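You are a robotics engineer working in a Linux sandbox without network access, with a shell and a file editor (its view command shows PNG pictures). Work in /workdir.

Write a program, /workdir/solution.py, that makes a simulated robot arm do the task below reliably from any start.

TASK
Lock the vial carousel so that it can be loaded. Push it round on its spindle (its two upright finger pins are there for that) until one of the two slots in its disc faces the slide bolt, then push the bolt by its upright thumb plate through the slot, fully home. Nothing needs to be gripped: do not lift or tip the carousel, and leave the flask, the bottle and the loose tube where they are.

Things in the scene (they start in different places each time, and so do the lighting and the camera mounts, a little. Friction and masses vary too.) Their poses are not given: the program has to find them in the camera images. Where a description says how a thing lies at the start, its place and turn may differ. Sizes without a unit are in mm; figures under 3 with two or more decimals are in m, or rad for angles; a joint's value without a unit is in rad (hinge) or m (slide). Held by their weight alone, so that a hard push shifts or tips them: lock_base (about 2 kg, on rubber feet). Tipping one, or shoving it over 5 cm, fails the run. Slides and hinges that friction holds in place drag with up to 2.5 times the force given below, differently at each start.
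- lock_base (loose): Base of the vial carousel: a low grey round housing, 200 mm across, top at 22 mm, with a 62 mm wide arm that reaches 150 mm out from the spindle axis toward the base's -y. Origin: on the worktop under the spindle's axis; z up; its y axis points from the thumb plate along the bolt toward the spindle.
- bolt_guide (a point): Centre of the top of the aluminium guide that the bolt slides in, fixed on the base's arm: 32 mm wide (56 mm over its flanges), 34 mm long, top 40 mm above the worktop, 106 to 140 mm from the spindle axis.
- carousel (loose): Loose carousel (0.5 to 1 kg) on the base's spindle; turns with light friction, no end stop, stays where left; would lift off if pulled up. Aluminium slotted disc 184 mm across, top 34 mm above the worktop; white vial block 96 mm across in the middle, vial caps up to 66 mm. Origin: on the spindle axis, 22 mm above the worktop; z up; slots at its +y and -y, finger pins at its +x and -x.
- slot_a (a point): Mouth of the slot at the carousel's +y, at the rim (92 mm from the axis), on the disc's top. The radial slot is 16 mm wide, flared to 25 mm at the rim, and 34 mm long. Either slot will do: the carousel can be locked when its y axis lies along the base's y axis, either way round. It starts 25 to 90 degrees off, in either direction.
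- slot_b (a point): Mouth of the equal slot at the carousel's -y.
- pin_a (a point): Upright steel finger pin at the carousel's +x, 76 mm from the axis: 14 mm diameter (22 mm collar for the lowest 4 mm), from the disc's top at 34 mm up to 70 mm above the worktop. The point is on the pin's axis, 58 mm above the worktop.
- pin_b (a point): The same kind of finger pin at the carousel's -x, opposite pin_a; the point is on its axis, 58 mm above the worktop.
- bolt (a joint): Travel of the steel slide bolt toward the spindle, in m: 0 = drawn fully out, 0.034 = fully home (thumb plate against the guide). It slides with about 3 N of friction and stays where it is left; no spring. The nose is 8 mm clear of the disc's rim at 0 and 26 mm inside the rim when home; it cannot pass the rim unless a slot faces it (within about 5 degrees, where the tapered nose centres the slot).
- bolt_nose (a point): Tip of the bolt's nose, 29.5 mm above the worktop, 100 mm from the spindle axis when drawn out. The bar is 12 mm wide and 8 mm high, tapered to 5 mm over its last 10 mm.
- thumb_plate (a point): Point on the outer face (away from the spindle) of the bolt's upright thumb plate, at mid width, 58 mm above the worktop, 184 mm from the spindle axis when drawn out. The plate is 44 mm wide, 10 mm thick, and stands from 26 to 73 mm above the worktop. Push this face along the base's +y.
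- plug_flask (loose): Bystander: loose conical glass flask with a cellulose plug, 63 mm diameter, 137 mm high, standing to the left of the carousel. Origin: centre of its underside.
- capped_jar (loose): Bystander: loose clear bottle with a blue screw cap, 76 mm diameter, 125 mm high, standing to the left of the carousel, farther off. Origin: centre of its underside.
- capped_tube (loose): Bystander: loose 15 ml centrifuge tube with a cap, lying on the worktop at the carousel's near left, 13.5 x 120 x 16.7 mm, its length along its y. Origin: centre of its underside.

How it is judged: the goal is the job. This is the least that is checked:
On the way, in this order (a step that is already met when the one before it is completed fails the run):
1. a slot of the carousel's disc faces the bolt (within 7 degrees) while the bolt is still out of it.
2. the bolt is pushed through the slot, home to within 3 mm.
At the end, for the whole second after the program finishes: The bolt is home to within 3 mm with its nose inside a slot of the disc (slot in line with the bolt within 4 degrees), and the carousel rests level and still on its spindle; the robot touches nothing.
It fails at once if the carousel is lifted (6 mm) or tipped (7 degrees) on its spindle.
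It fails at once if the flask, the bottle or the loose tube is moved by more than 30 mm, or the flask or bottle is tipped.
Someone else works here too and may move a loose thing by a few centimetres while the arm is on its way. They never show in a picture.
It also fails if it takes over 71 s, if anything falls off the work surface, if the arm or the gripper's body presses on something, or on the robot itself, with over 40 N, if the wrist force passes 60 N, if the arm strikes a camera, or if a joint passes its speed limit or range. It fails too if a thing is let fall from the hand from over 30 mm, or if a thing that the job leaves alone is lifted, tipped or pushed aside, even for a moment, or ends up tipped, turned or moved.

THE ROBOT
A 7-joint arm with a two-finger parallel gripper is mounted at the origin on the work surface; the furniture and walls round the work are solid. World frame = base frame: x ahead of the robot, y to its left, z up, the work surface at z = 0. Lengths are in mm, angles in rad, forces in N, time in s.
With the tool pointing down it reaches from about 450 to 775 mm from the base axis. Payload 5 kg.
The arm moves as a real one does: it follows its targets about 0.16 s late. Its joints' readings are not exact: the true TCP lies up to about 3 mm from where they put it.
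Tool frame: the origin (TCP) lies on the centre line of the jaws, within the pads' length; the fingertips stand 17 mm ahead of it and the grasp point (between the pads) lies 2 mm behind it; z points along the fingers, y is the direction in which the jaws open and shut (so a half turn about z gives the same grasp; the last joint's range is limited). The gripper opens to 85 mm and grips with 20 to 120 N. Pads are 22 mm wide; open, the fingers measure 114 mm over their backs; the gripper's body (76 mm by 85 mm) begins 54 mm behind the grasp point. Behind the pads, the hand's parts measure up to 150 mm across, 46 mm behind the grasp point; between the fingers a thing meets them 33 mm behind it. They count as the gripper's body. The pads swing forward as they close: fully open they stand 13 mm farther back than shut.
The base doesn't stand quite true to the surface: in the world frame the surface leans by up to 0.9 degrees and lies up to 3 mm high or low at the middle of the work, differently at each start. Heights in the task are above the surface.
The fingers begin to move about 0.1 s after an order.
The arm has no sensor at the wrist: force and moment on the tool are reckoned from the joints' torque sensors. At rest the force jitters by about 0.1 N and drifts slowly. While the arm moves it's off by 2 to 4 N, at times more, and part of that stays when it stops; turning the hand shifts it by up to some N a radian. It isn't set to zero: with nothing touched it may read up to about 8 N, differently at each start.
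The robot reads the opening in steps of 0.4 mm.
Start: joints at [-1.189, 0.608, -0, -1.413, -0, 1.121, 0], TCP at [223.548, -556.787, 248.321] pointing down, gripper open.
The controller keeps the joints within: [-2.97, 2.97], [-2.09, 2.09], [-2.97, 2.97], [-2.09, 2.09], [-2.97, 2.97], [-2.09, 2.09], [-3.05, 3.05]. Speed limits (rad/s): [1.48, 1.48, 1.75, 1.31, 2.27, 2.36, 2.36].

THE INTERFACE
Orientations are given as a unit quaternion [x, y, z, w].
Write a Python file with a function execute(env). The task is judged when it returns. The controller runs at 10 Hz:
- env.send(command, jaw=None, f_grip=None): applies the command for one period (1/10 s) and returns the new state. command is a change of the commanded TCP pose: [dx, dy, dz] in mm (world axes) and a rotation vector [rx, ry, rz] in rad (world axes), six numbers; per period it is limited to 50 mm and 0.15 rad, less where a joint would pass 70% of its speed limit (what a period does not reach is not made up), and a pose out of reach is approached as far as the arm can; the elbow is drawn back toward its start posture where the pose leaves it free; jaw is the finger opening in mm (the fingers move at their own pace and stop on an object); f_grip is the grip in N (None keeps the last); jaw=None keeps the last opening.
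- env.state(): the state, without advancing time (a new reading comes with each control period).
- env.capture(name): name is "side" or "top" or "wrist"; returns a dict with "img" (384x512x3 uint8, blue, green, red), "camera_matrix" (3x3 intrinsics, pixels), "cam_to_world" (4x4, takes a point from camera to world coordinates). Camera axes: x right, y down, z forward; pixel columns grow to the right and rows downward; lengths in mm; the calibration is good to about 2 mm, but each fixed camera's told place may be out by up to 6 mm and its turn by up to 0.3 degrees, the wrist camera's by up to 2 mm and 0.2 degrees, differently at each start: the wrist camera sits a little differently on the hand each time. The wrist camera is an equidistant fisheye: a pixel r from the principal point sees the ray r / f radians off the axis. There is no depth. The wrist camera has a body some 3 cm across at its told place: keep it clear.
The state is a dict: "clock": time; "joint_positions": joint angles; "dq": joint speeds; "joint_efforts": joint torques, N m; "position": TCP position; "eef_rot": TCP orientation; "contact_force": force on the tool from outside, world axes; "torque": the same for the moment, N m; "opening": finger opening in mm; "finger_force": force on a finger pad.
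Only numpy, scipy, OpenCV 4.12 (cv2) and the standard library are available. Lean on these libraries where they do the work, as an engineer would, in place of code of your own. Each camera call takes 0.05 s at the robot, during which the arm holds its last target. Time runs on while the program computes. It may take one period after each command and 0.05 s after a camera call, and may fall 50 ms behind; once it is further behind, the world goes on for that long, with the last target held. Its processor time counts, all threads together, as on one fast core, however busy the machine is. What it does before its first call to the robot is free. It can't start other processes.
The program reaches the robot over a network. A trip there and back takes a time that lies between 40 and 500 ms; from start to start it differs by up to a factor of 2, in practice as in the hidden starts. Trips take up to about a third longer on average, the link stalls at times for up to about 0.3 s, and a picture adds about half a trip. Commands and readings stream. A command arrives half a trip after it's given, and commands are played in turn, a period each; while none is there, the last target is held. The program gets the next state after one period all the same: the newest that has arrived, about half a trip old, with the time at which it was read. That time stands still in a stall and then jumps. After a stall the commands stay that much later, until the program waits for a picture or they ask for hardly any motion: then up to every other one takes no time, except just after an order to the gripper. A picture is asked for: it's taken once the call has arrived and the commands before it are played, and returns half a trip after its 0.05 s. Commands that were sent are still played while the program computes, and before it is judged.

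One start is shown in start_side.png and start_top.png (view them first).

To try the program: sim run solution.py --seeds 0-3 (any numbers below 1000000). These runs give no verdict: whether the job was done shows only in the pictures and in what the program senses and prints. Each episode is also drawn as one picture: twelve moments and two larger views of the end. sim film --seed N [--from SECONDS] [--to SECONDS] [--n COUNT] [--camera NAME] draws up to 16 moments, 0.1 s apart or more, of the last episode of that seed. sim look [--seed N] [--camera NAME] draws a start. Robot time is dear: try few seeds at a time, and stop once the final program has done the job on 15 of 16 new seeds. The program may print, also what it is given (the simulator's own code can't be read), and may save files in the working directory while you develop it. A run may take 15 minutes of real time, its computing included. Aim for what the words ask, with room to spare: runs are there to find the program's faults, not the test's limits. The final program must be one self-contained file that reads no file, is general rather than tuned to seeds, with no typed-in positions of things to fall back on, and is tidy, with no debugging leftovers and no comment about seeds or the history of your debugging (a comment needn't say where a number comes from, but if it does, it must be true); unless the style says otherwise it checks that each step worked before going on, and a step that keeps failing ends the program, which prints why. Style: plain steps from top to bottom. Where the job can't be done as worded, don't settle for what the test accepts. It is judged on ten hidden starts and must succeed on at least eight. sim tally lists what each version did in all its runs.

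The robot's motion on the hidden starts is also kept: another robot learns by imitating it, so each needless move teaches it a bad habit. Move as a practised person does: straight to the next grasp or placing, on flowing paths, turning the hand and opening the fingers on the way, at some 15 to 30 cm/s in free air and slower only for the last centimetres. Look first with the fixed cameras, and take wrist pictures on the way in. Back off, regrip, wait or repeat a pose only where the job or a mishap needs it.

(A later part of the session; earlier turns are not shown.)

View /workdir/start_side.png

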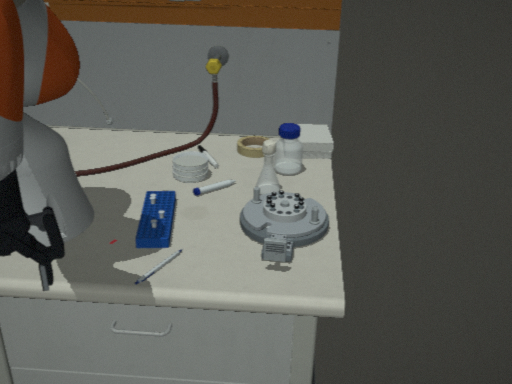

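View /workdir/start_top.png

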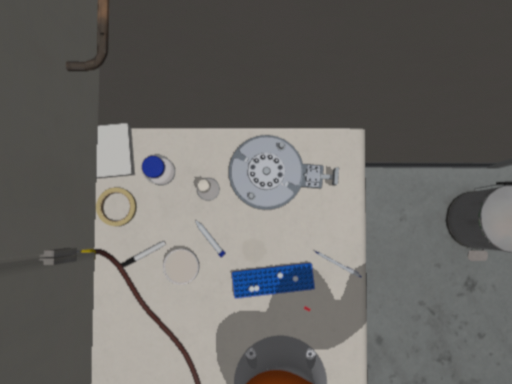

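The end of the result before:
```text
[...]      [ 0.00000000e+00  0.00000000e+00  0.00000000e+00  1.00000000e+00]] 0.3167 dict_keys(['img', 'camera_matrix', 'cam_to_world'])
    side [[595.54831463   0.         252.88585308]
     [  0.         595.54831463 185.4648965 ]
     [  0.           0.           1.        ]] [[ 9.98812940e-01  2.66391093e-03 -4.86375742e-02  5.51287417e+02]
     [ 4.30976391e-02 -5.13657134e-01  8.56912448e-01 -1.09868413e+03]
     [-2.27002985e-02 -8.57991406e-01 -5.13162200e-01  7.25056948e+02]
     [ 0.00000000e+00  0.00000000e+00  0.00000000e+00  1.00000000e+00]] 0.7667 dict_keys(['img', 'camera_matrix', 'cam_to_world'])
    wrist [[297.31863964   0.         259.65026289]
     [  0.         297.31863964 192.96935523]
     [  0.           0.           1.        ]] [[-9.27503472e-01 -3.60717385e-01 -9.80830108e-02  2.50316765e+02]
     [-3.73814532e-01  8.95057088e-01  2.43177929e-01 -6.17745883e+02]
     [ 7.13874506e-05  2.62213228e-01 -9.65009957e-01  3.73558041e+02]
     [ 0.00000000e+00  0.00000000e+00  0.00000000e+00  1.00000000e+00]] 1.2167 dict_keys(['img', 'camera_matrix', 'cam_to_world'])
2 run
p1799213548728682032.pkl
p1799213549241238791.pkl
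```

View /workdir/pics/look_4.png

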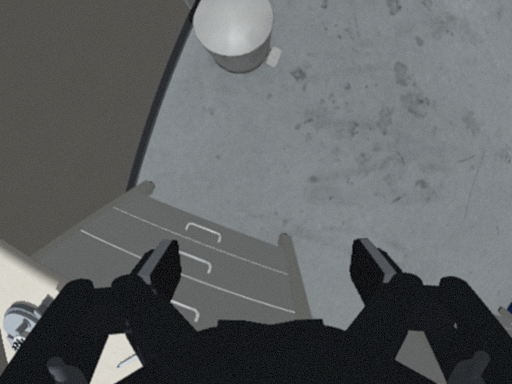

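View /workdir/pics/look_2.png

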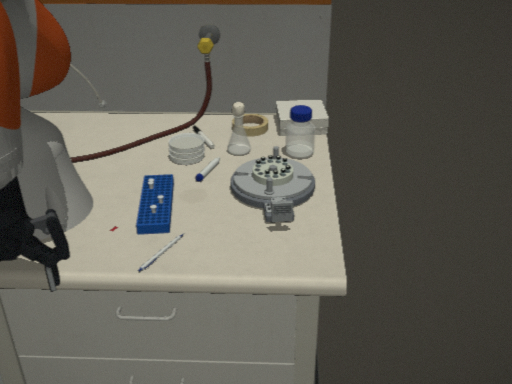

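```bash
cd /workdir; for s in $(seq 0 15); do sim look --seed $s --camera top; done >/dev/null; ls pics; python3 -c "
import cv2,numpy as np
ims=[cv2.imread(f'pics/look_{i}.png')[90:310,90:390] for i in range(5,21)]
ims=[cv2.resize(i,None,fx=1.5,fy=1.5,interpolation=cv2.INTER_CUBIC) for i in ims]
cv2.imwrite('m.png',np.vstack([np.hstack(ims[i*4:i*4+4]) for i in range(4)]))"
```

View /workdir/m.png

```text
look_1.png
look_10.png
look_11.png
look_12.png
look_13.png
look_14.png
look_15.png
look_16.png
look_17.png
look_18.png
look_19.png
look_2.png
look_20.png
look_3.png
look_4.png
look_5.png
look_6.png
look_7.png
look_8.png
look_9.png
```

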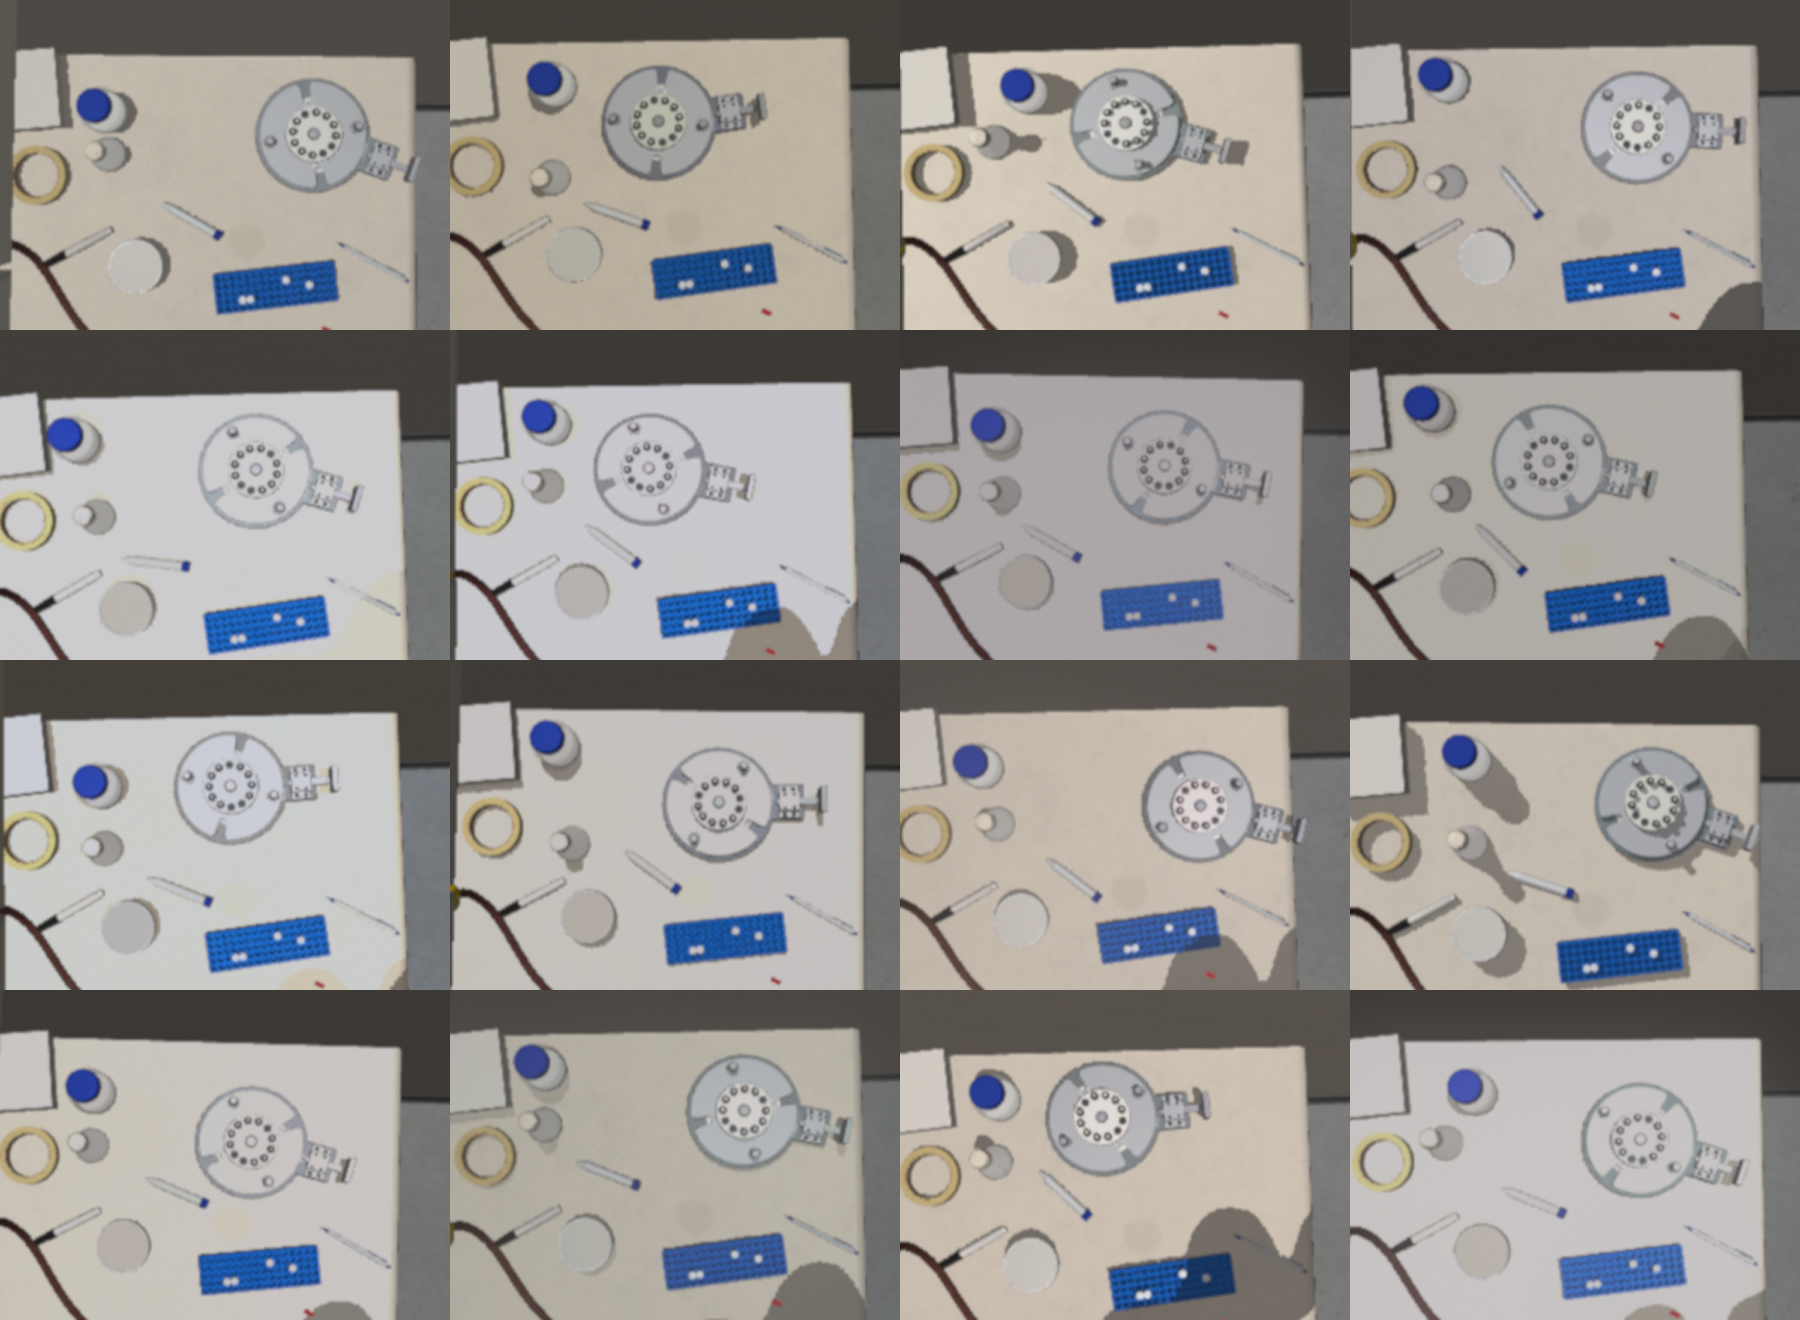

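```bash
cd /workdir; cat > t.py <<'E'
import pickle,glob,numpy as np,cv2
o=[]
for f in sorted(glob.glob('d/p*.pkl')):
    d=pickle.load(open(f,'rb')); c=d['top']; K=c['camera_matrix']; T=c['cam_to_world']
    def bp(u,v,z):
        r=T[:3,:3]@np.linalg.solve(K,[u,v,1]); return (T[:3,3]+r*(z-T[2,3])/r[2]).round()
    xs,ys=np.mgrid[800:300:-1.,400:-300:-1.][0],np.mgrid[800:300:-1.,400:-300:-1.][1]
    P=np.stack([xs,ys,0*xs+0],-1); q=(P-T[:3,3])@T[:3,:3]@K.T; m=(q[...,:2]/q[...,2:]).astype('f4')
    im=cv2.remap(c['img'],m,None,cv2.INTER_CUBIC)
    for x in range(0,500,100): cv2.line(im,(0,x),(700,x),(0,0,255)); cv2.putText(im,str(800-x),(0,x+12),0,.4,(0,255,255))
    for y in range(0,700,100): cv2.line(im,(y,0),(y,500),(0,0,255)); cv2.putText(im,str(400-y),(y,490),0,.4,(0,0,255))
    o.append(np.vstack([im,cv2.resize(c['img'],(700,525)),]))
cv2.imwrite('m.png',np.hstack(o))
E
python3 t.py
```

View /workdir/m.png

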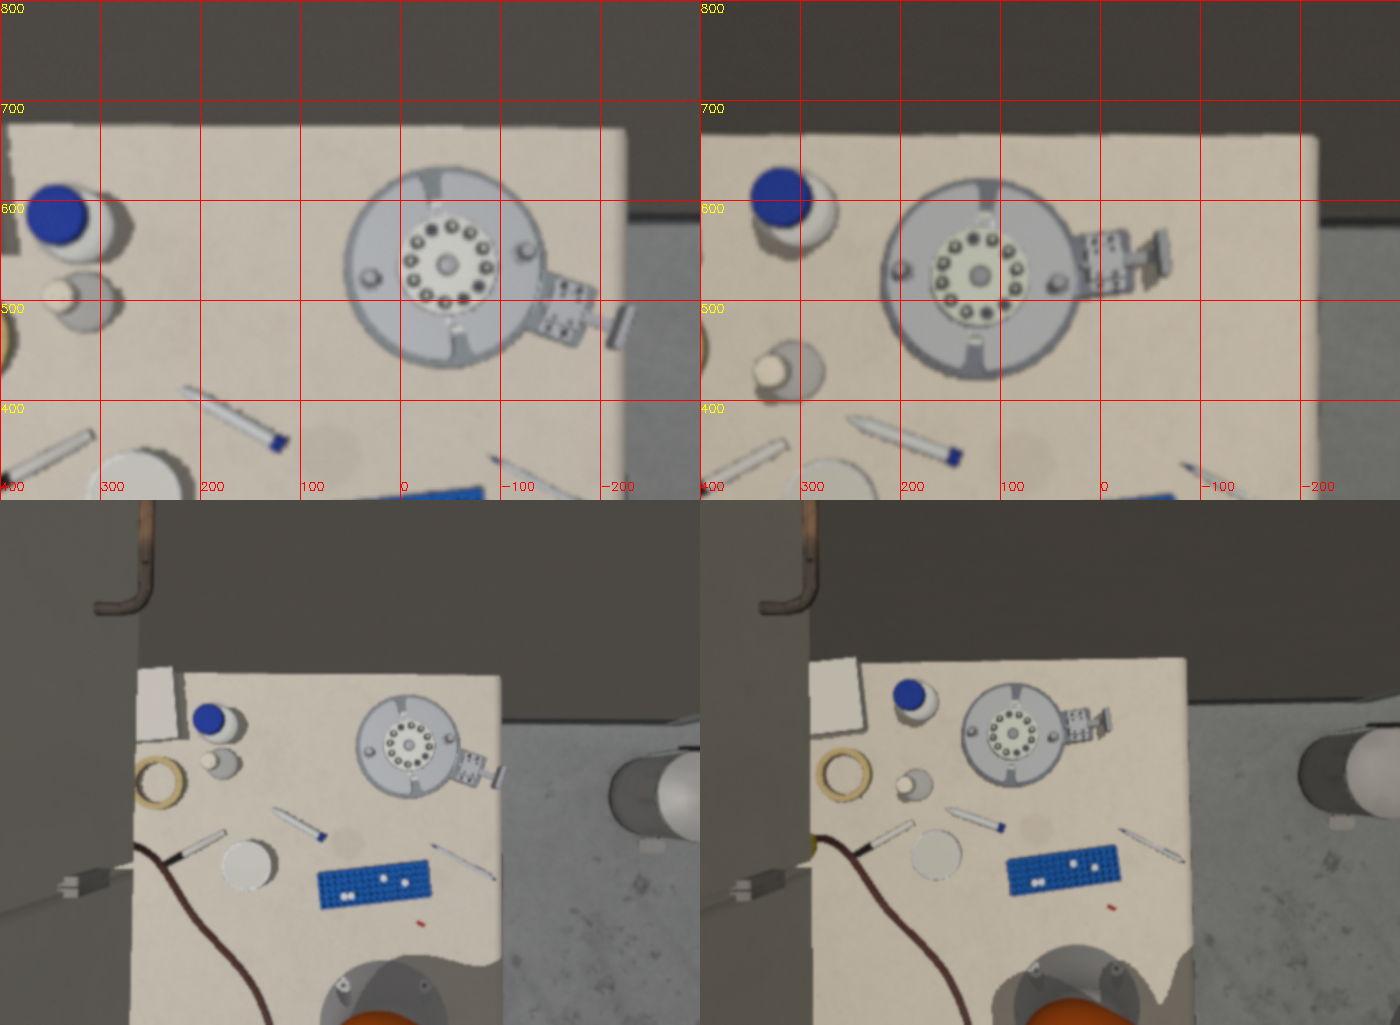

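```bash
cd /workdir; cat > probe2.py <<'E'
import numpy as np, pickle, time, cv2
from scipy.spatial.transform import Rotation as R, Slerp
def rect(c,z,x0,x1,y0,y1,s):
    K=c['camera_matrix']; T=c['cam_to_world']
    xs,ys=np.meshgrid(np.arange(x0,x1,s),np.arange(y0,y1,s))
    P=np.stack([xs,ys,0*xs+z],-1); q=(P-T[:3,3])@T[:3,:3]@K.T; m=(q[...,:2]/q[...,2:]).astype('f4')
    return cv2.remap(cv2.cvtColor(c['img'],6).astype('f4'),m,None,cv2.INTER_LINEAR)
def hand(yaw,tilt=0): return R.from_euler('z',yaw)*R.from_euler('y',tilt)*R.from_euler('x',np.pi)
def execute(env):
    s=env.state(); P=[s['position'].copy(),R.from_quat(s['eef_rot'])]
    log=[]; pics=[]
    def go(p,r,T,jaw=None):
        p0,r0=P; sl=Slerp([0,1],R.concatenate([r0,r])); n=int(T*10)
        for i in range(1,n+1):
            u=i/n; u=u*u*(3-2*u); pn=p0+(np.array(p)-p0)*u; rn=sl(u)
            st=env.send(np.r_[pn-P[0],(rn*P[1].inv()).as_rotvec()],jaw=jaw); P[:]=pn,rn; log.append((pn,st))
    def snap(wait=0):
        for i in range(wait): log.append((P[0],env.send(np.zeros(6))))
        c=env.capture('wrist'); c['s']=env.state(); c['cmd']=P[0]; pics.append(c); print(P[0].round(1),c['s']['position'].round(1),c['cam_to_world'][:3,3].round(1),c['s']['joint_positions'].round(2),c['s']['clock'],c['s']['opening'])
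    c=env.capture('top')
    g=rect(c,66,300,850,-450,450,2.)
    a=np.arange(-25,26)*2.; X,Y=np.meshgrid(a,a); k=np.exp(-(np.hypot(X,Y)-37)**2/50)*np.exp(12j*np.arctan2(Y,X))
    m=np.hypot(cv2.filter2D(g,-1,k.real),cv2.filter2D(g,-1,k.imag)); j,i=np.unravel_index(m.argmax(),m.shape)
    C=np.array([300+2*i,-450+2*j,0.]); print(C)
    d=lambda a:np.array([np.cos(a),np.sin(a),0])
    Z=np.array([0,0,1.])
    go(C-76*d(1.2)+170*Z,hand(1.2,.17),3.5,32); snap(); snap(4)
    go(C-76*d(1.2)+115*Z,hand(1.2,.17),1); snap(3)
    go(C-76*d(0)+100*Z,hand(0,.17),2); snap(3)
    go(C-76*d(-1.2)+115*Z,hand(-1.2,.17),2); snap(3)
    go(C-215*d(1.57+.12)+115*Z,hand(1.57+.12),3.2,0); snap(3)
    pickle.dump(dict(top=c,pics=pics,log=log,C=C),open(f'/workdir/d/q{time.time_ns()}.pkl','wb'))
E
sim run probe2.py --seeds 1; python3 -c "
import pickle,glob,cv2,numpy as np
d=pickle.load(open(sorted(glob.glob('d/q*'))[-1],'rb'))
ims=[cv2.resize(p['img'],None,fx=1.25,fy=1.25) for p in d['pics']]
cv2.imwrite('m.png',np.vstack([np.hstack(ims[:3]),np.hstack(ims[3:])]))
for p,s in d['log'][:50]: print(s['clock'],p.round(1),s['position'].round(1),s['contact_force'].round(1))
"
```

View /workdir/m.png

```text
seed 1: ran (17.76 s)
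  peaks (forces smoothed over 0.04 s; joint_speed as a share of its limit): {'wrist_N': 0.66, 'joint_speed': 0.55}
  printed:
    [520. 118.   0.]
    [492.5  47.2 170. ] [492.2  46.7 170.1] [521.2 124.  282.8] [-0.09  0.58  0.36 -1.75 -0.41  0.98 -0.72] 4.2667 31.951
    [492.5  47.2 170. ] [492.5  47.2 170. ] [521.9 128.8 282.2] [-0.05  0.57  0.3  -1.75 -0.37  0.97 -0.75] 5.1167 31.951
    [492.5  47.2 115. ] [492.5  47.2 115. ] [521.9 128.8 227.3] [ 0.07  0.66  0.14 -1.77 -0.31  0.84 -0.79] 6.8667 31.951
    [444. 118. 100.] [444. 118. 100.] [530.8 120.1 212.2] [ 0.28  0.66 -0.06 -1.81  0.1   0.84  0.16] 9.6167 31.951
    [492.5 188.8 115. ] [492.4 188.8 115. ] [525.9 108.7 227.2] [ 0.36  0.67 -0.12 -1.73  0.34  0.79  1.22] 12.3667 31.951
    [545.6 -95.5 115. ] [545.6 -95.5 115. ] [535.6 -29.6 240.2] [-0.39  0.72  0.3  -1.65 -0.27  0.8  -1.66] 16.325 0.0
seed 1 drawn, picture: /workdir/pics/film_3_1.png
1 run
0.425 [ 224.2 -555.3  248.1] [ 223.6 -556.8  248.3] [-0.  -3.2 -1.2]
0.5167 [ 226.1 -551.1  247.6] [ 223.5 -556.8  248.3] [-0.1 -3.2 -1.1]
0.6167 [ 229.1 -544.2  246.7] [ 223.6 -556.8  248.3] [ 0.  -3.4 -1.1]
0.7167 [ 233.3 -534.9  245.5] [ 223.7 -556.4  248.3] [-0.8 -3.6 -1.9]
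0.8167 [ 238.4 -523.3  244. ] [ 224.4 -554.9  248.1] [-0.  -2.1 -1.5]
0.9167 [ 244.5 -509.6  242.2] [ 226.1 -550.9  247.5] [-0.5 -2.7 -0.4]
1.0083 [ 251.5 -494.   240.2] [ 228.7 -545.1  246.8] [-0.8 -4.7 -1.2]
1.1167 [ 259.3 -476.5  237.9] [ 232.8 -536.1  245.6] [ 0.7 -3.2 -1.4]
1.2167 [ 267.7 -457.5  235.4] [ 237.6 -525.4  244.2] [ 0.3 -3.6 -0.2]
1.3167 [ 276.9 -437.   232.8] [ 243.5 -512.4  242.6] [ 0.3 -4.  -0.4]
1.425 [ 286.5 -415.3  230. ] [ 250.9 -495.9  240.4] [ 0.7 -2.4 -1.2]
1.5167 [ 296.7 -392.5  227. ] [ 257.9 -480.4  238.4] [ 0.9 -3.4 -0.9]
1.6167 [ 307.3 -368.7  223.9] [ 266.3 -461.8  236. ] [ 0.8 -1.9 -0.8]
1.7167 [ 318.2 -344.2  220.7] [ 275.3 -441.7  233.4] [ 0.5 -2.5 -1.3]
1.8167 [ 329.4 -319.1  217.5] [ 284.9 -420.3  230.6] [ 0.2 -3.  -0.8]
1.9167 [ 340.8 -293.5  214.2] [ 295.  -397.8  227.7] [ 0.9 -2.4 -0.8]
2.0167 [ 352.2 -267.7  210.8] [ 305.5 -374.3  224.7] [ 0.7 -1.6 -2.3]
2.1167 [ 363.8 -241.9  207.5] [ 316.4 -350.   221.5] [ 0.9 -2.5 -1.6]
2.2167 [ 375.3 -216.1  204.1] [ 327.5 -325.1  218.3] [ 1.4 -1.6 -0.7]
2.325 [ 386.6 -190.5  200.8] [ 339.8 -297.6  214.7] [ 1.3 -1.  -1.7]
2.4167 [ 397.8 -165.4  197.6] [ 350.3 -274.1  211.6] [ 1.2 -1.5 -0.2]
2.525 [ 408.7 -140.9  194.4] [ 362.7 -246.2  208. ] [ 1.1 -0.2 -1.5]
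2.6167 [ 419.3 -117.1  191.3] [ 373.2 -222.6  204.9] [ 2.4  0.2 -1.6]
2.725 [429.5 -94.3 188.3] [ 385.5 -195.1  201.4] [ 0.3 -0.1 -2. ]
2.8167 [439.1 -72.6 185.5] [ 395.7 -172.   198.4] [ 0.8  0.5 -2.2]
2.9167 [448.3 -52.1 182.9] [ 406.6 -147.4  195.2] [ 0.6 -0.1 -2.6]
3.0167 [456.7 -33.1 180.4] [ 417.2 -123.5  192.1] [ 1.8  0.9 -0.6]
3.1083 [464.5 -15.6 178.1] [ 426.5 -102.4  189.4] [ 1.2  1.  -2.1]
3.2167 [471.5   0.  176.1] [437.1 -78.6 186.3] [ 0.2  2.3 -1.5]
3.3167 [477.6  13.7 174.3] [446.3 -57.8 183.6] [-0.   1.8 -0.9]
3.4167 [482.7  25.3 172.8] [454.8 -38.5 181.1] [ 0.2  2.6 -2. ]
3.525 [486.9  34.6 171.6] [463.3 -19.2 178.6] [ 1.3  1.9 -1.8]
3.625 [489.9  41.5 170.7] [470.3  -3.4 176.6] [-0.   1.8 -2.4]
3.7167 [491.8  45.7 170.2] [476.    9.6 174.9] [-0.8  2.2 -1.6]
3.8167 [492.5  47.2 170. ] [481.3  21.7 173.3] [-0.3  2.9 -2.4]
4.3667 [492.5  47.2 170. ] [492.4  47.  170. ] [-2.2  2.3 -2.1]
4.4667 [492.5  47.2 170. ] [492.4  47.1 170. ] [-2.2  1.9 -2.3]
4.5667 [492.5  47.2 170. ] [492.4  47.1 170. ] [-2.   2.  -2.5]
4.675 [492.5  47.2 170. ] [492.5  47.1 170. ] [-2.2  1.9 -2.2]
5.2167 [492.5  47.2 168.5] [492.5  47.1 170. ] [-1.9  2.  -1.6]
5.3167 [492.5  47.2 164.3] [492.5  47.2 170. ] [-1.8  2.1 -1.4]
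5.4167 [492.5  47.2 158.1] [492.4  47.1 170. ] [-1.8  2.  -1.3]
5.5167 [492.5  47.2 150.6] [492.5  47.1 169.7] [-1.5  2.2 -1. ]
5.6167 [492.5  47.2 142.5] [492.5  47.2 168. ] [-2.2  1.9 -0.8]
5.7083 [492.5  47.2 134.4] [492.5  47.2 164.6] [-0.7  1.7 -1. ]
5.8167 [492.5  47.2 126.9] [492.5  47.2 158.6] [-0.9  2.3 -1.1]
5.9167 [492.5  47.2 120.7] [492.5  47.2 151.8] [-1.5  2.8 -0.2]
6.0167 [492.5  47.2 116.5] [492.5  47.2 144.3] [-0.1  2.7 -1.8]
6.125 [492.5  47.2 115. ] [492.5  47.2 135.8] [-1.1  2.7 -1.2]
6.2167 [492.5  47.2 115. ] [492.5  47.2 129. ] [-0.9  2.5 -0.7]
```

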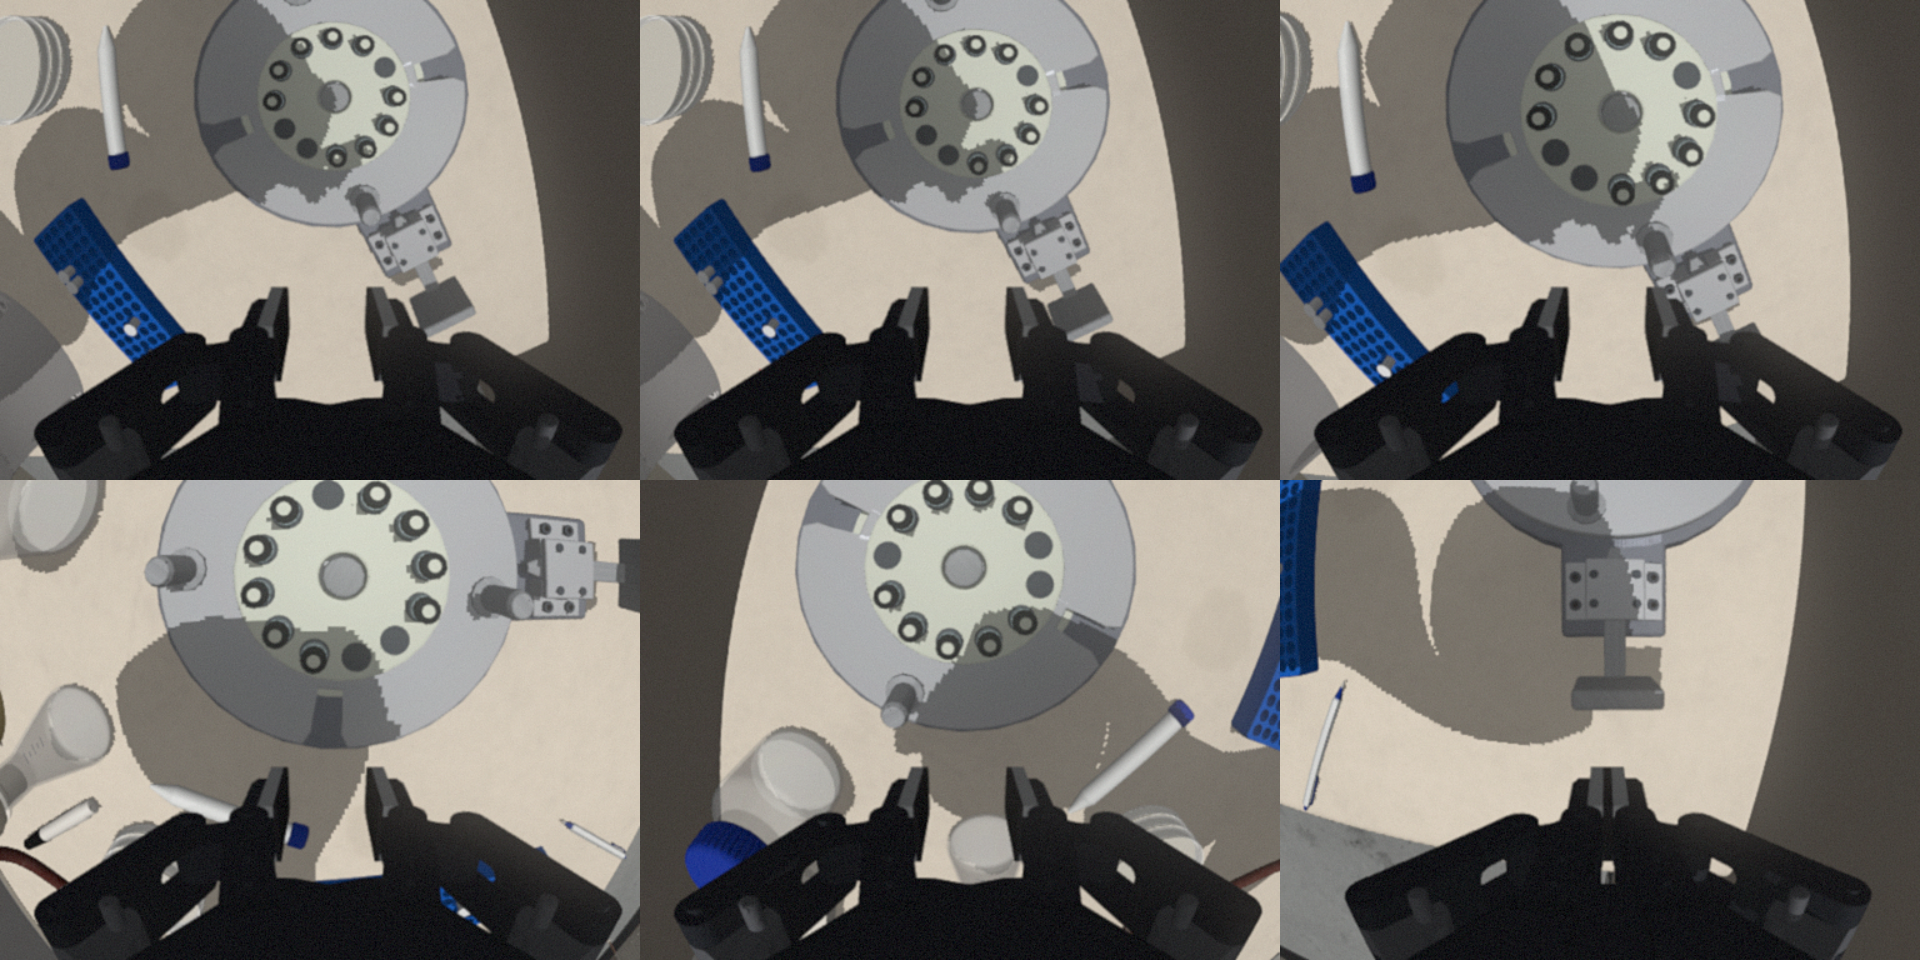

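```bash
cd /workdir; cat > t.py <<'E'
import pickle,glob,numpy as np,cv2
d=pickle.load(open(sorted(glob.glob('d/q*'))[-1],'rb'))
def proj(c,P):
    K=c['camera_matrix']; T=c['cam_to_world']; q=(P-T[:3,3])@T[:3,:3]
    r=np.hypot(q[...,0],q[...,1]); return q[...,:2]*(np.arctan2(r,q[...,2])/r)[...,None]*K[0,0]+K[:2,2]
def view(c,z,x0,x1,y0,y1,s,yaw=.12):
    X,Y=np.meshgrid(np.arange(x0,x1,s),np.arange(y1,y0,-s))
    P=np.stack([520+X*np.cos(yaw)-Y*np.sin(yaw),118+X*np.sin(yaw)+Y*np.cos(yaw),X*0+z],-1)
    im=cv2.remap(c['img'],proj(c,P).astype('f4'),None,cv2.INTER_CUBIC); im=cv2.convertScaleAbs(im,alpha=1.3)
    for x in range(x0,x1,10): cv2.line(im,(int((x-x0)/s),0),(int((x-x0)/s),8),(0,0,255)); cv2.putText(im,str(x),(int((x-x0)/s)-8,18),0,.3,(0,0,255))
    for y in range(y1,y0,-10): cv2.line(im,(0,int((y1-y)/s)),(8,int((y1-y)/s)),(0,0,255)); cv2.putText(im,str(y),(10,int((y1-y)/s)+3),0,.3,(0,0,255))
    return im
p=d['pics']
cv2.imwrite('m.png',np.hstack([view(p[2],34,-110,110,-110,110,.25),view(p[3],34,-110,110,-110,110,.25)]))
cv2.imwrite('m2.png',np.hstack([view(p[5],40,-50,50,-200,-70,1/6),view(p[3],40,-50,50,-200,-70,1/6),view(p[1],40,-50,50,-200,-70,1/6)]))
E
python3 t.py
```

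View /workdir/m.png

View /workdir/m2.png

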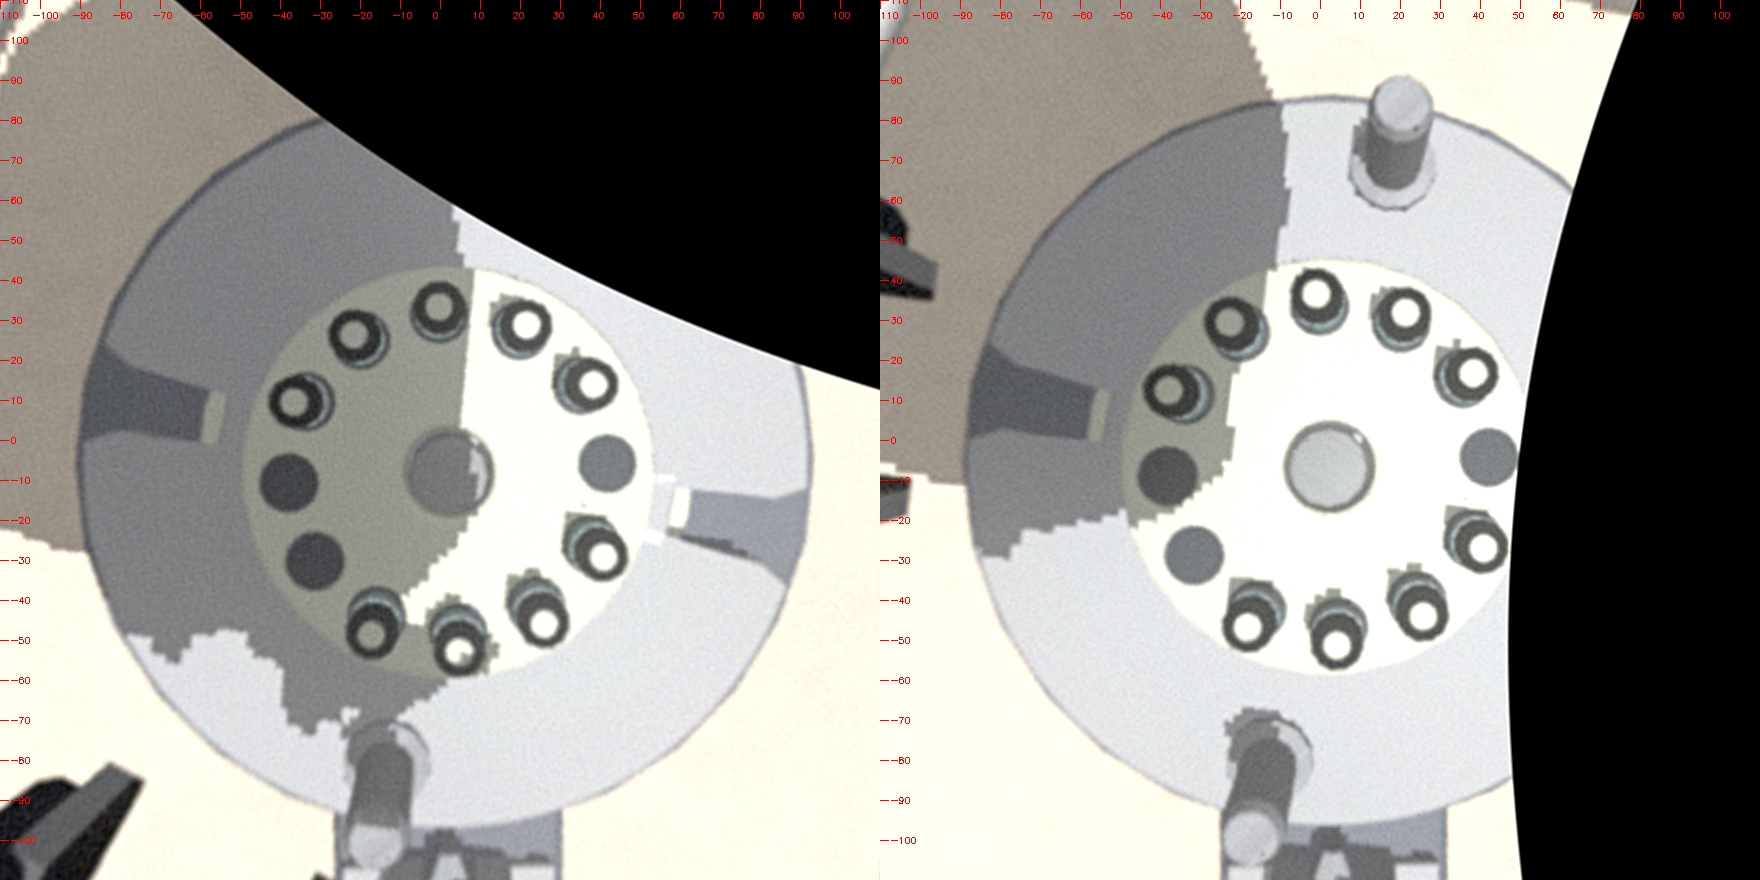

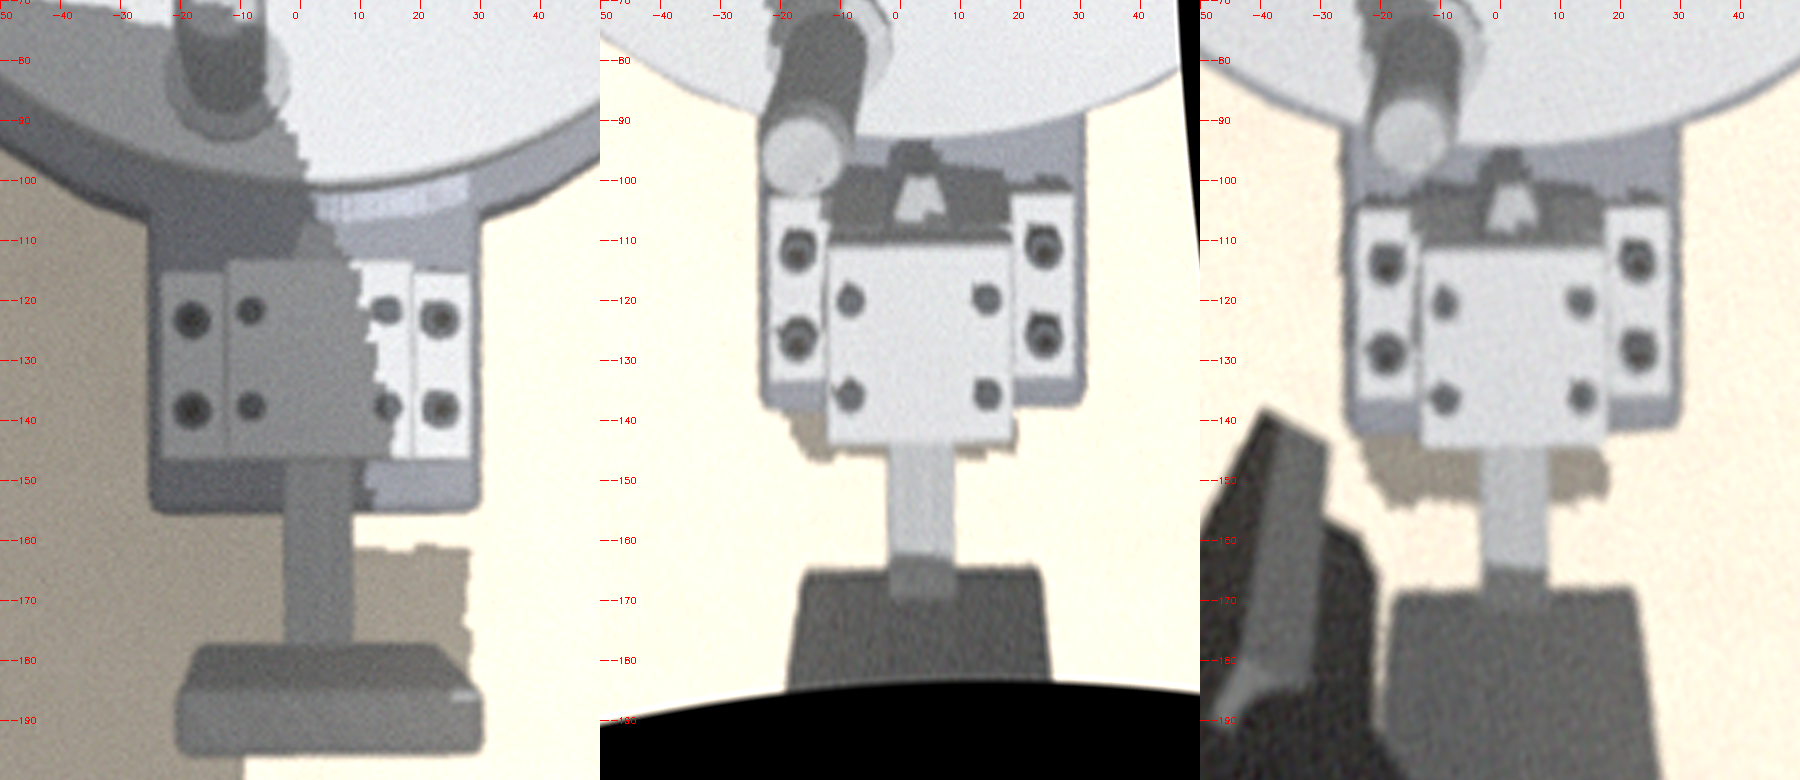

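```bash
cd /workdir; cat > vis.py <<'E'
import cv2
import numpy as np
from scipy.optimize import least_squares
from scipy.spatial.transform import Rotation

X, Y, Z, BASE, DISC, BOLT, ROLL, PITCH = range(8)

def circle(x, y, z, radius, dark_inside, step=3.0):
    a = np.linspace(0, 2*np.pi, max(8, int(2*np.pi*radius/step)), endpoint=False)
    out = np.c_[np.cos(a), np.sin(a), 0*a]
    return np.c_[[x, y, z] + radius*out, out if dark_inside else -out]

def line(start, end, z, bright_side, step=2.0):
    n = int(np.hypot(*np.subtract(end, start))/step)+1
    return np.c_[np.linspace(start, end, n), np.tile([z, *bright_side, 0], (n, 1))]

def mirrored(edges, axis):
    flip = np.ones(6); flip[[axis, axis+3]] = -1
    return np.vstack([edges, edges*flip])

def groups(ring=37.5, zb=48, zc=64, rh=7, rs=3.2, zf=26, zs=29, za=22, sx=11.5, fx=22):
    rim = circle(0,0,34,92,False,5)
    va = np.radians(np.arange(15,360,30))
    return dict(
    rim=(DISC,rim[abs(rim[:,0])>16]),
    block=(DISC,circle(0,0,zb,48,False,5)),
    slot=(DISC,mirrored(mirrored(np.vstack([line((8,61),(8,81),34,(1,0),1.5), line((9,85),(12,90),34,(.87,-.5),1.5)]),0),1)),
    holes=(DISC,np.vstack([circle(ring*np.cos(a),ring*np.sin(a),zb,rh,True,5) for a in va])),
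    septa=(DISC,np.vstack([circle(ring*np.cos(a),ring*np.sin(a),zc,rs,False) for a in va])),
    arm=(BASE,mirrored(np.vstack([line((31,-102),(31,-146),za,(1,0)),line((10,-150),(27,-150),za,(0,-1))]),0)),
    flange=(BASE,mirrored(np.vstack([line((28,-108),(28,-138),zf,(-1,0)),line((19,-106),(26,-106),zf,(0,-1)),line((19,-140),(26,-140),zf,(0,1))]),0)),
    guide=(BASE,mirrored(line((7,-106),(15,-106),40,(0,-1)),0)),
    screws=(BASE,mirrored(np.vstack([circle(sx,y,40.5,2.4,True) for y in (-115,-131)]),0)),
    fscrews=(BASE,mirrored(np.vstack([circle(fx,y,zs,3.3,True) for y in (-115,-131)]),0)),
    )

def place(edges, part, pose):
    yaw = pose[DISC] if part == DISC else pose[BASE]
    turn = Rotation.from_euler('zxy',[yaw,pose[ROLL],pose[PITCH]]).as_matrix()
    p = edges[:,:3] + [0, pose[BOLT]*(part==BOLT), 0]
    return np.c_[p@turn.T+pose[:3], edges[:,3:]@turn.T]

class View:
    def __init__(self, shot, fisheye):
        self.K, self.T, self.fisheye = shot['camera_matrix'], shot['cam_to_world'], fisheye
        self.grey = cv2.GaussianBlur(cv2.cvtColor(shot['img'], cv2.COLOR_BGR2GRAY).astype('f4'),(0,0),.6)
        self.rows = 224 if fisheye else 384
    def project(self, P):
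        q = (P-self.T[:3,3])@self.T[:3,:3]
        r = np.hypot(q[...,0],q[...,1])+1e-9
        s = np.arctan2(r,q[...,2])/r if self.fisheye else 1/q[...,2]
        return q[...,:2]*s[...,None]*self.K[0,0]+self.K[:2,2]
    def sample(self, px):
        return cv2.remap(self.grey[:self.rows], px.astype('f4'), None, cv2.INTER_LINEAR, borderValue=np.nan)
    def across(self, edges, offsets):
        px = self.project(edges[:,:3])
        t = self.project(edges[:,:3]+np.cross(edges[:,3:],[0,0,1]))-px
        n = np.c_[t[:,1],-t[:,0]]/np.hypot(*t.T)[:,None]
        return px, n, self.sample(px[:,None]+n[:,None]*offsets[:,None])

def find_ring(view, lo, hi):
    s=2.
    xs,ys=np.meshgrid(np.arange(lo[0],hi[0],s),np.arange(lo[1],hi[1],s))
    g=np.log(view.sample(view.project(np.dstack([xs,ys,0*xs+54])))+10)
    ok=np.isfinite(g).astype('f4'); g=np.nan_to_num(g)
    g=cv2.GaussianBlur(g,(0,0),1)/(cv2.GaussianBlur(ok,(0,0),1)+1e-6)-cv2.GaussianBlur(g,(0,0),3)/(cv2.GaussianBlur(ok,(0,0),3)+1e-6)
    g=np.tanh(g/.1)*ok
    a=np.arange(-25,26)*s; u,v=np.meshgrid(a,a); w=np.exp(-(np.hypot(u,v)-37.5)**2/50); k=w*np.exp(12j*np.arctan2(v,u))/w.sum()
    m=cv2.filter2D(g,-1,k.real,borderType=0)+1j*cv2.filter2D(g,-1,k.imag,borderType=0)
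    i=np.unravel_index(abs(m).argmax(),m.shape)
    far=np.hypot(xs-xs[i],ys-ys[i])>15
    return xs[i],ys[i],np.angle(m[i])/12,abs(m[i]),abs(m[far]).max()

def contrast(view, edges, d=1.5):
    _,_,p=view.across(edges,np.array([-d,d]))
    return np.nan_to_num(np.tanh((p[:,1]-p[:,0])/p.mean(1)/.15))

def scan(view, edges, part, pose, index, values):
    E=np.vstack([place(edges,part,np.where(np.arange(8)==index,v,pose)) for v in values])
    return contrast(view,E).reshape(len(values),-1).mean(1)

def match(view, E, reach):
    off=np.arange(-reach-1,reach+1.01,.5)
    px,n,p=view.across(E,off)
    g=(p[:,2:]-p[:,:-2])/(p.mean(1,keepdims=True)+5); off=off[1:-1]
    seen=np.isfinite(g).all(1); g=np.nan_to_num(g)
    peak=(g[:,1:-1]>=g[:,:-2])&(g[:,1:-1]>g[:,2:])
    k=(np.minimum(g[:,1:-1],.15)*peak*np.exp(-.5*(off[1:-1]/reach*1.3)**2)).argmax(1)+1; r=np.arange(len(k))
    a,b,c=g[r,k-1],g[r,k],g[r,k+1]
    ok=seen&(b>.025)&peak[r,k-1]
    sh=off[k]+.25*(c-a)/np.maximum(2*b-a-c,1e-6)*ok
    return px+n*sh[:,None],n,ok,seen,sh

def refine(view, G, pose, spread, reaches=(5,3,2)):
    prior=pose.copy()
    parts=[(p,np.vstack([e for q,e in G.values() if q==p])) for p in (DISC,BASE)]
    full=lambda x:np.vstack([place(e,p,x) for p,e in parts])
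    for reach in reaches:
        t,n,ok,seen,sh=match(view,full(pose),reach)
        def res(x): return np.r_[((view.project(full(x)[ok,:3])-t[ok])*n[ok]).sum(1),.5*(x-prior)/spread]
        pose=least_squares(res,pose,loss='cauchy',f_scale=reach/4,x_scale=[1,1,1,.01,.01,1,.01,.01],max_nfev=6).x
    return pose
E
cat > t.py <<'E'
from vis import *
import pickle,glob,time
np.set_printoptions(suppress=True,precision=2,linewidth=160)
d=pickle.load(open(sorted(glob.glob('d/q*'))[-1],'rb'))
G=groups(); base=np.vstack([e for p,e in G.values() if p==BASE])
def show(p): q=p.copy(); q[[3,4,6,7]]*=57.3; return q
def draw(c,v,pose,k=3):
    im=cv2.resize(c['img'],None,fx=k,fy=k,interpolation=cv2.INTER_CUBIC)
    for n,(p,e) in G.items():
        for u in v.project(place(e,p,pose)[:,:3]): cv2.circle(im,tuple(((u+.5)*k-.5).round().astype(int)),1,(0,0,255),-1)
    return im
def coarse(v,lo,hi):
    x,y,a,m,m2=find_ring(v,lo,hi); pose=np.array([x,y,0,0,a,0,0,0.])
    A=a+np.radians(np.arange(0,180,30)); s=scan(v,G['slot'][1],DISC,pose,DISC,A); pose[DISC]=A[s.argmax()]
    B=np.radians(np.arange(-180,180,1)); sb=scan(v,base,BASE,pose,BASE,B); pose[BASE]=B[sb.argmax()]
    print('  ring %.2f %.2f'%(m,m2),'slot',s,'base %.2f %.2f'%(sb.max(),sb[abs(B-pose[BASE])>.1].max()),show(pose))
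    return pose
if __name__=='__main__':
  for i in range(5,21):
    c=dict(d['top'],img=cv2.imread(f'pics/look_{i}.png')); v=View(c,False); t=time.time()
    pose=coarse(v,(300,-450),(850,450)); print(show(refine(v,G,pose,np.array([20,20,1,.2,.2,1,.003,.003]),(2,1.5))),time.time()-t)
  ims=[]
  for c in d['pics']:
    v=View(c,True); t=time.time()
    if c is not d['pics'][-1]: pose=coarse(v,(400,0),(640,240))
    pose=refine(v,G,pose,np.array([20,20,4,.2,.2,1,.01,.01])); print(show(pose),time.time()-t)
    ims.append(draw(c,v,pose)[:720,400:1400])
    for n,(p,e) in G.items():
        t,_,ok,seen,sh=match(v,place(e,p,pose),2); print('    ',n,seen.sum(),(ok&(abs(sh)<1)).sum(),np.median(sh[ok]).round(2) if ok.any() else '',end=';')
    print()
  cv2.imwrite('m.png',np.vstack([np.hstack([ims[1],ims[2]]),np.hstack([ims[3],ims[5]])]))
E
python3 t.py
```

View /workdir/m.png

```text
Traceback (most recent call last):
  File "/workdir/t.py", line 21, in <module>
    pose=coarse(v,(300,-450),(850,450)); print(show(refine(v,G,pose,np.array([20,20,1,.2,.2,1,.003,.003]),(2,1.5))),time.time()-t)
  File "/workdir/t.py", line 15, in coarse
    B=np.radians(np.arange(-180,180,1)); sb=scan(v,base,BASE,pose,BASE,B); pose[BASE]=B[sb.argmax()]
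                                            ~~~~^^^^^^^^^^^^^^^^^^^^^^^^^
  File "/workdir/vis.py", line 80, in scan
    return contrast(view,E).reshape(len(values),-1).mean(1)
           ~~~~~~~~^^^^^^^^
  File "/workdir/vis.py", line 75, in contrast
    _,_,p=view.across(edges,np.array([-d,d]))
          ~~~~~~~~~~~^^^^^^^^^^^^^^^^^^^^^^^^
  File "/workdir/vis.py", line 59, in across
    return px, n, self.sample(px[:,None]+n[:,None]*offsets[:,None])
                  ~~~~~~~~~~~^^^^^^^^^^^^^^^^^^^^^^^^^^^^^^^^^^^^^^
  File "/workdir/vis.py", line 54, in sample
    return cv2.remap(self.grey[:self.rows], px.astype('f4'), None, cv2.INTER_LINEAR, borderValue=np.nan)
           ~~~~~~~~~^^^^^^^^^^^^^^^^^^^^^^^^^^^^^^^^^^^^^^^^^^^^^^^^^^^^^^^^^^^^^^^^^^^^^^^^^^^^^^^^^^^^
cv2.error: OpenCV(4.12.0) /io/opencv/modules/imgproc/src/imgwarp.cpp:1713: error: (-215:Assertion failed) dst.cols < SHRT_MAX && dst.rows < SHRT_MAX && src.cols < SHRT_MAX && src.rows < SHRT_MAX in function 'remap'
```

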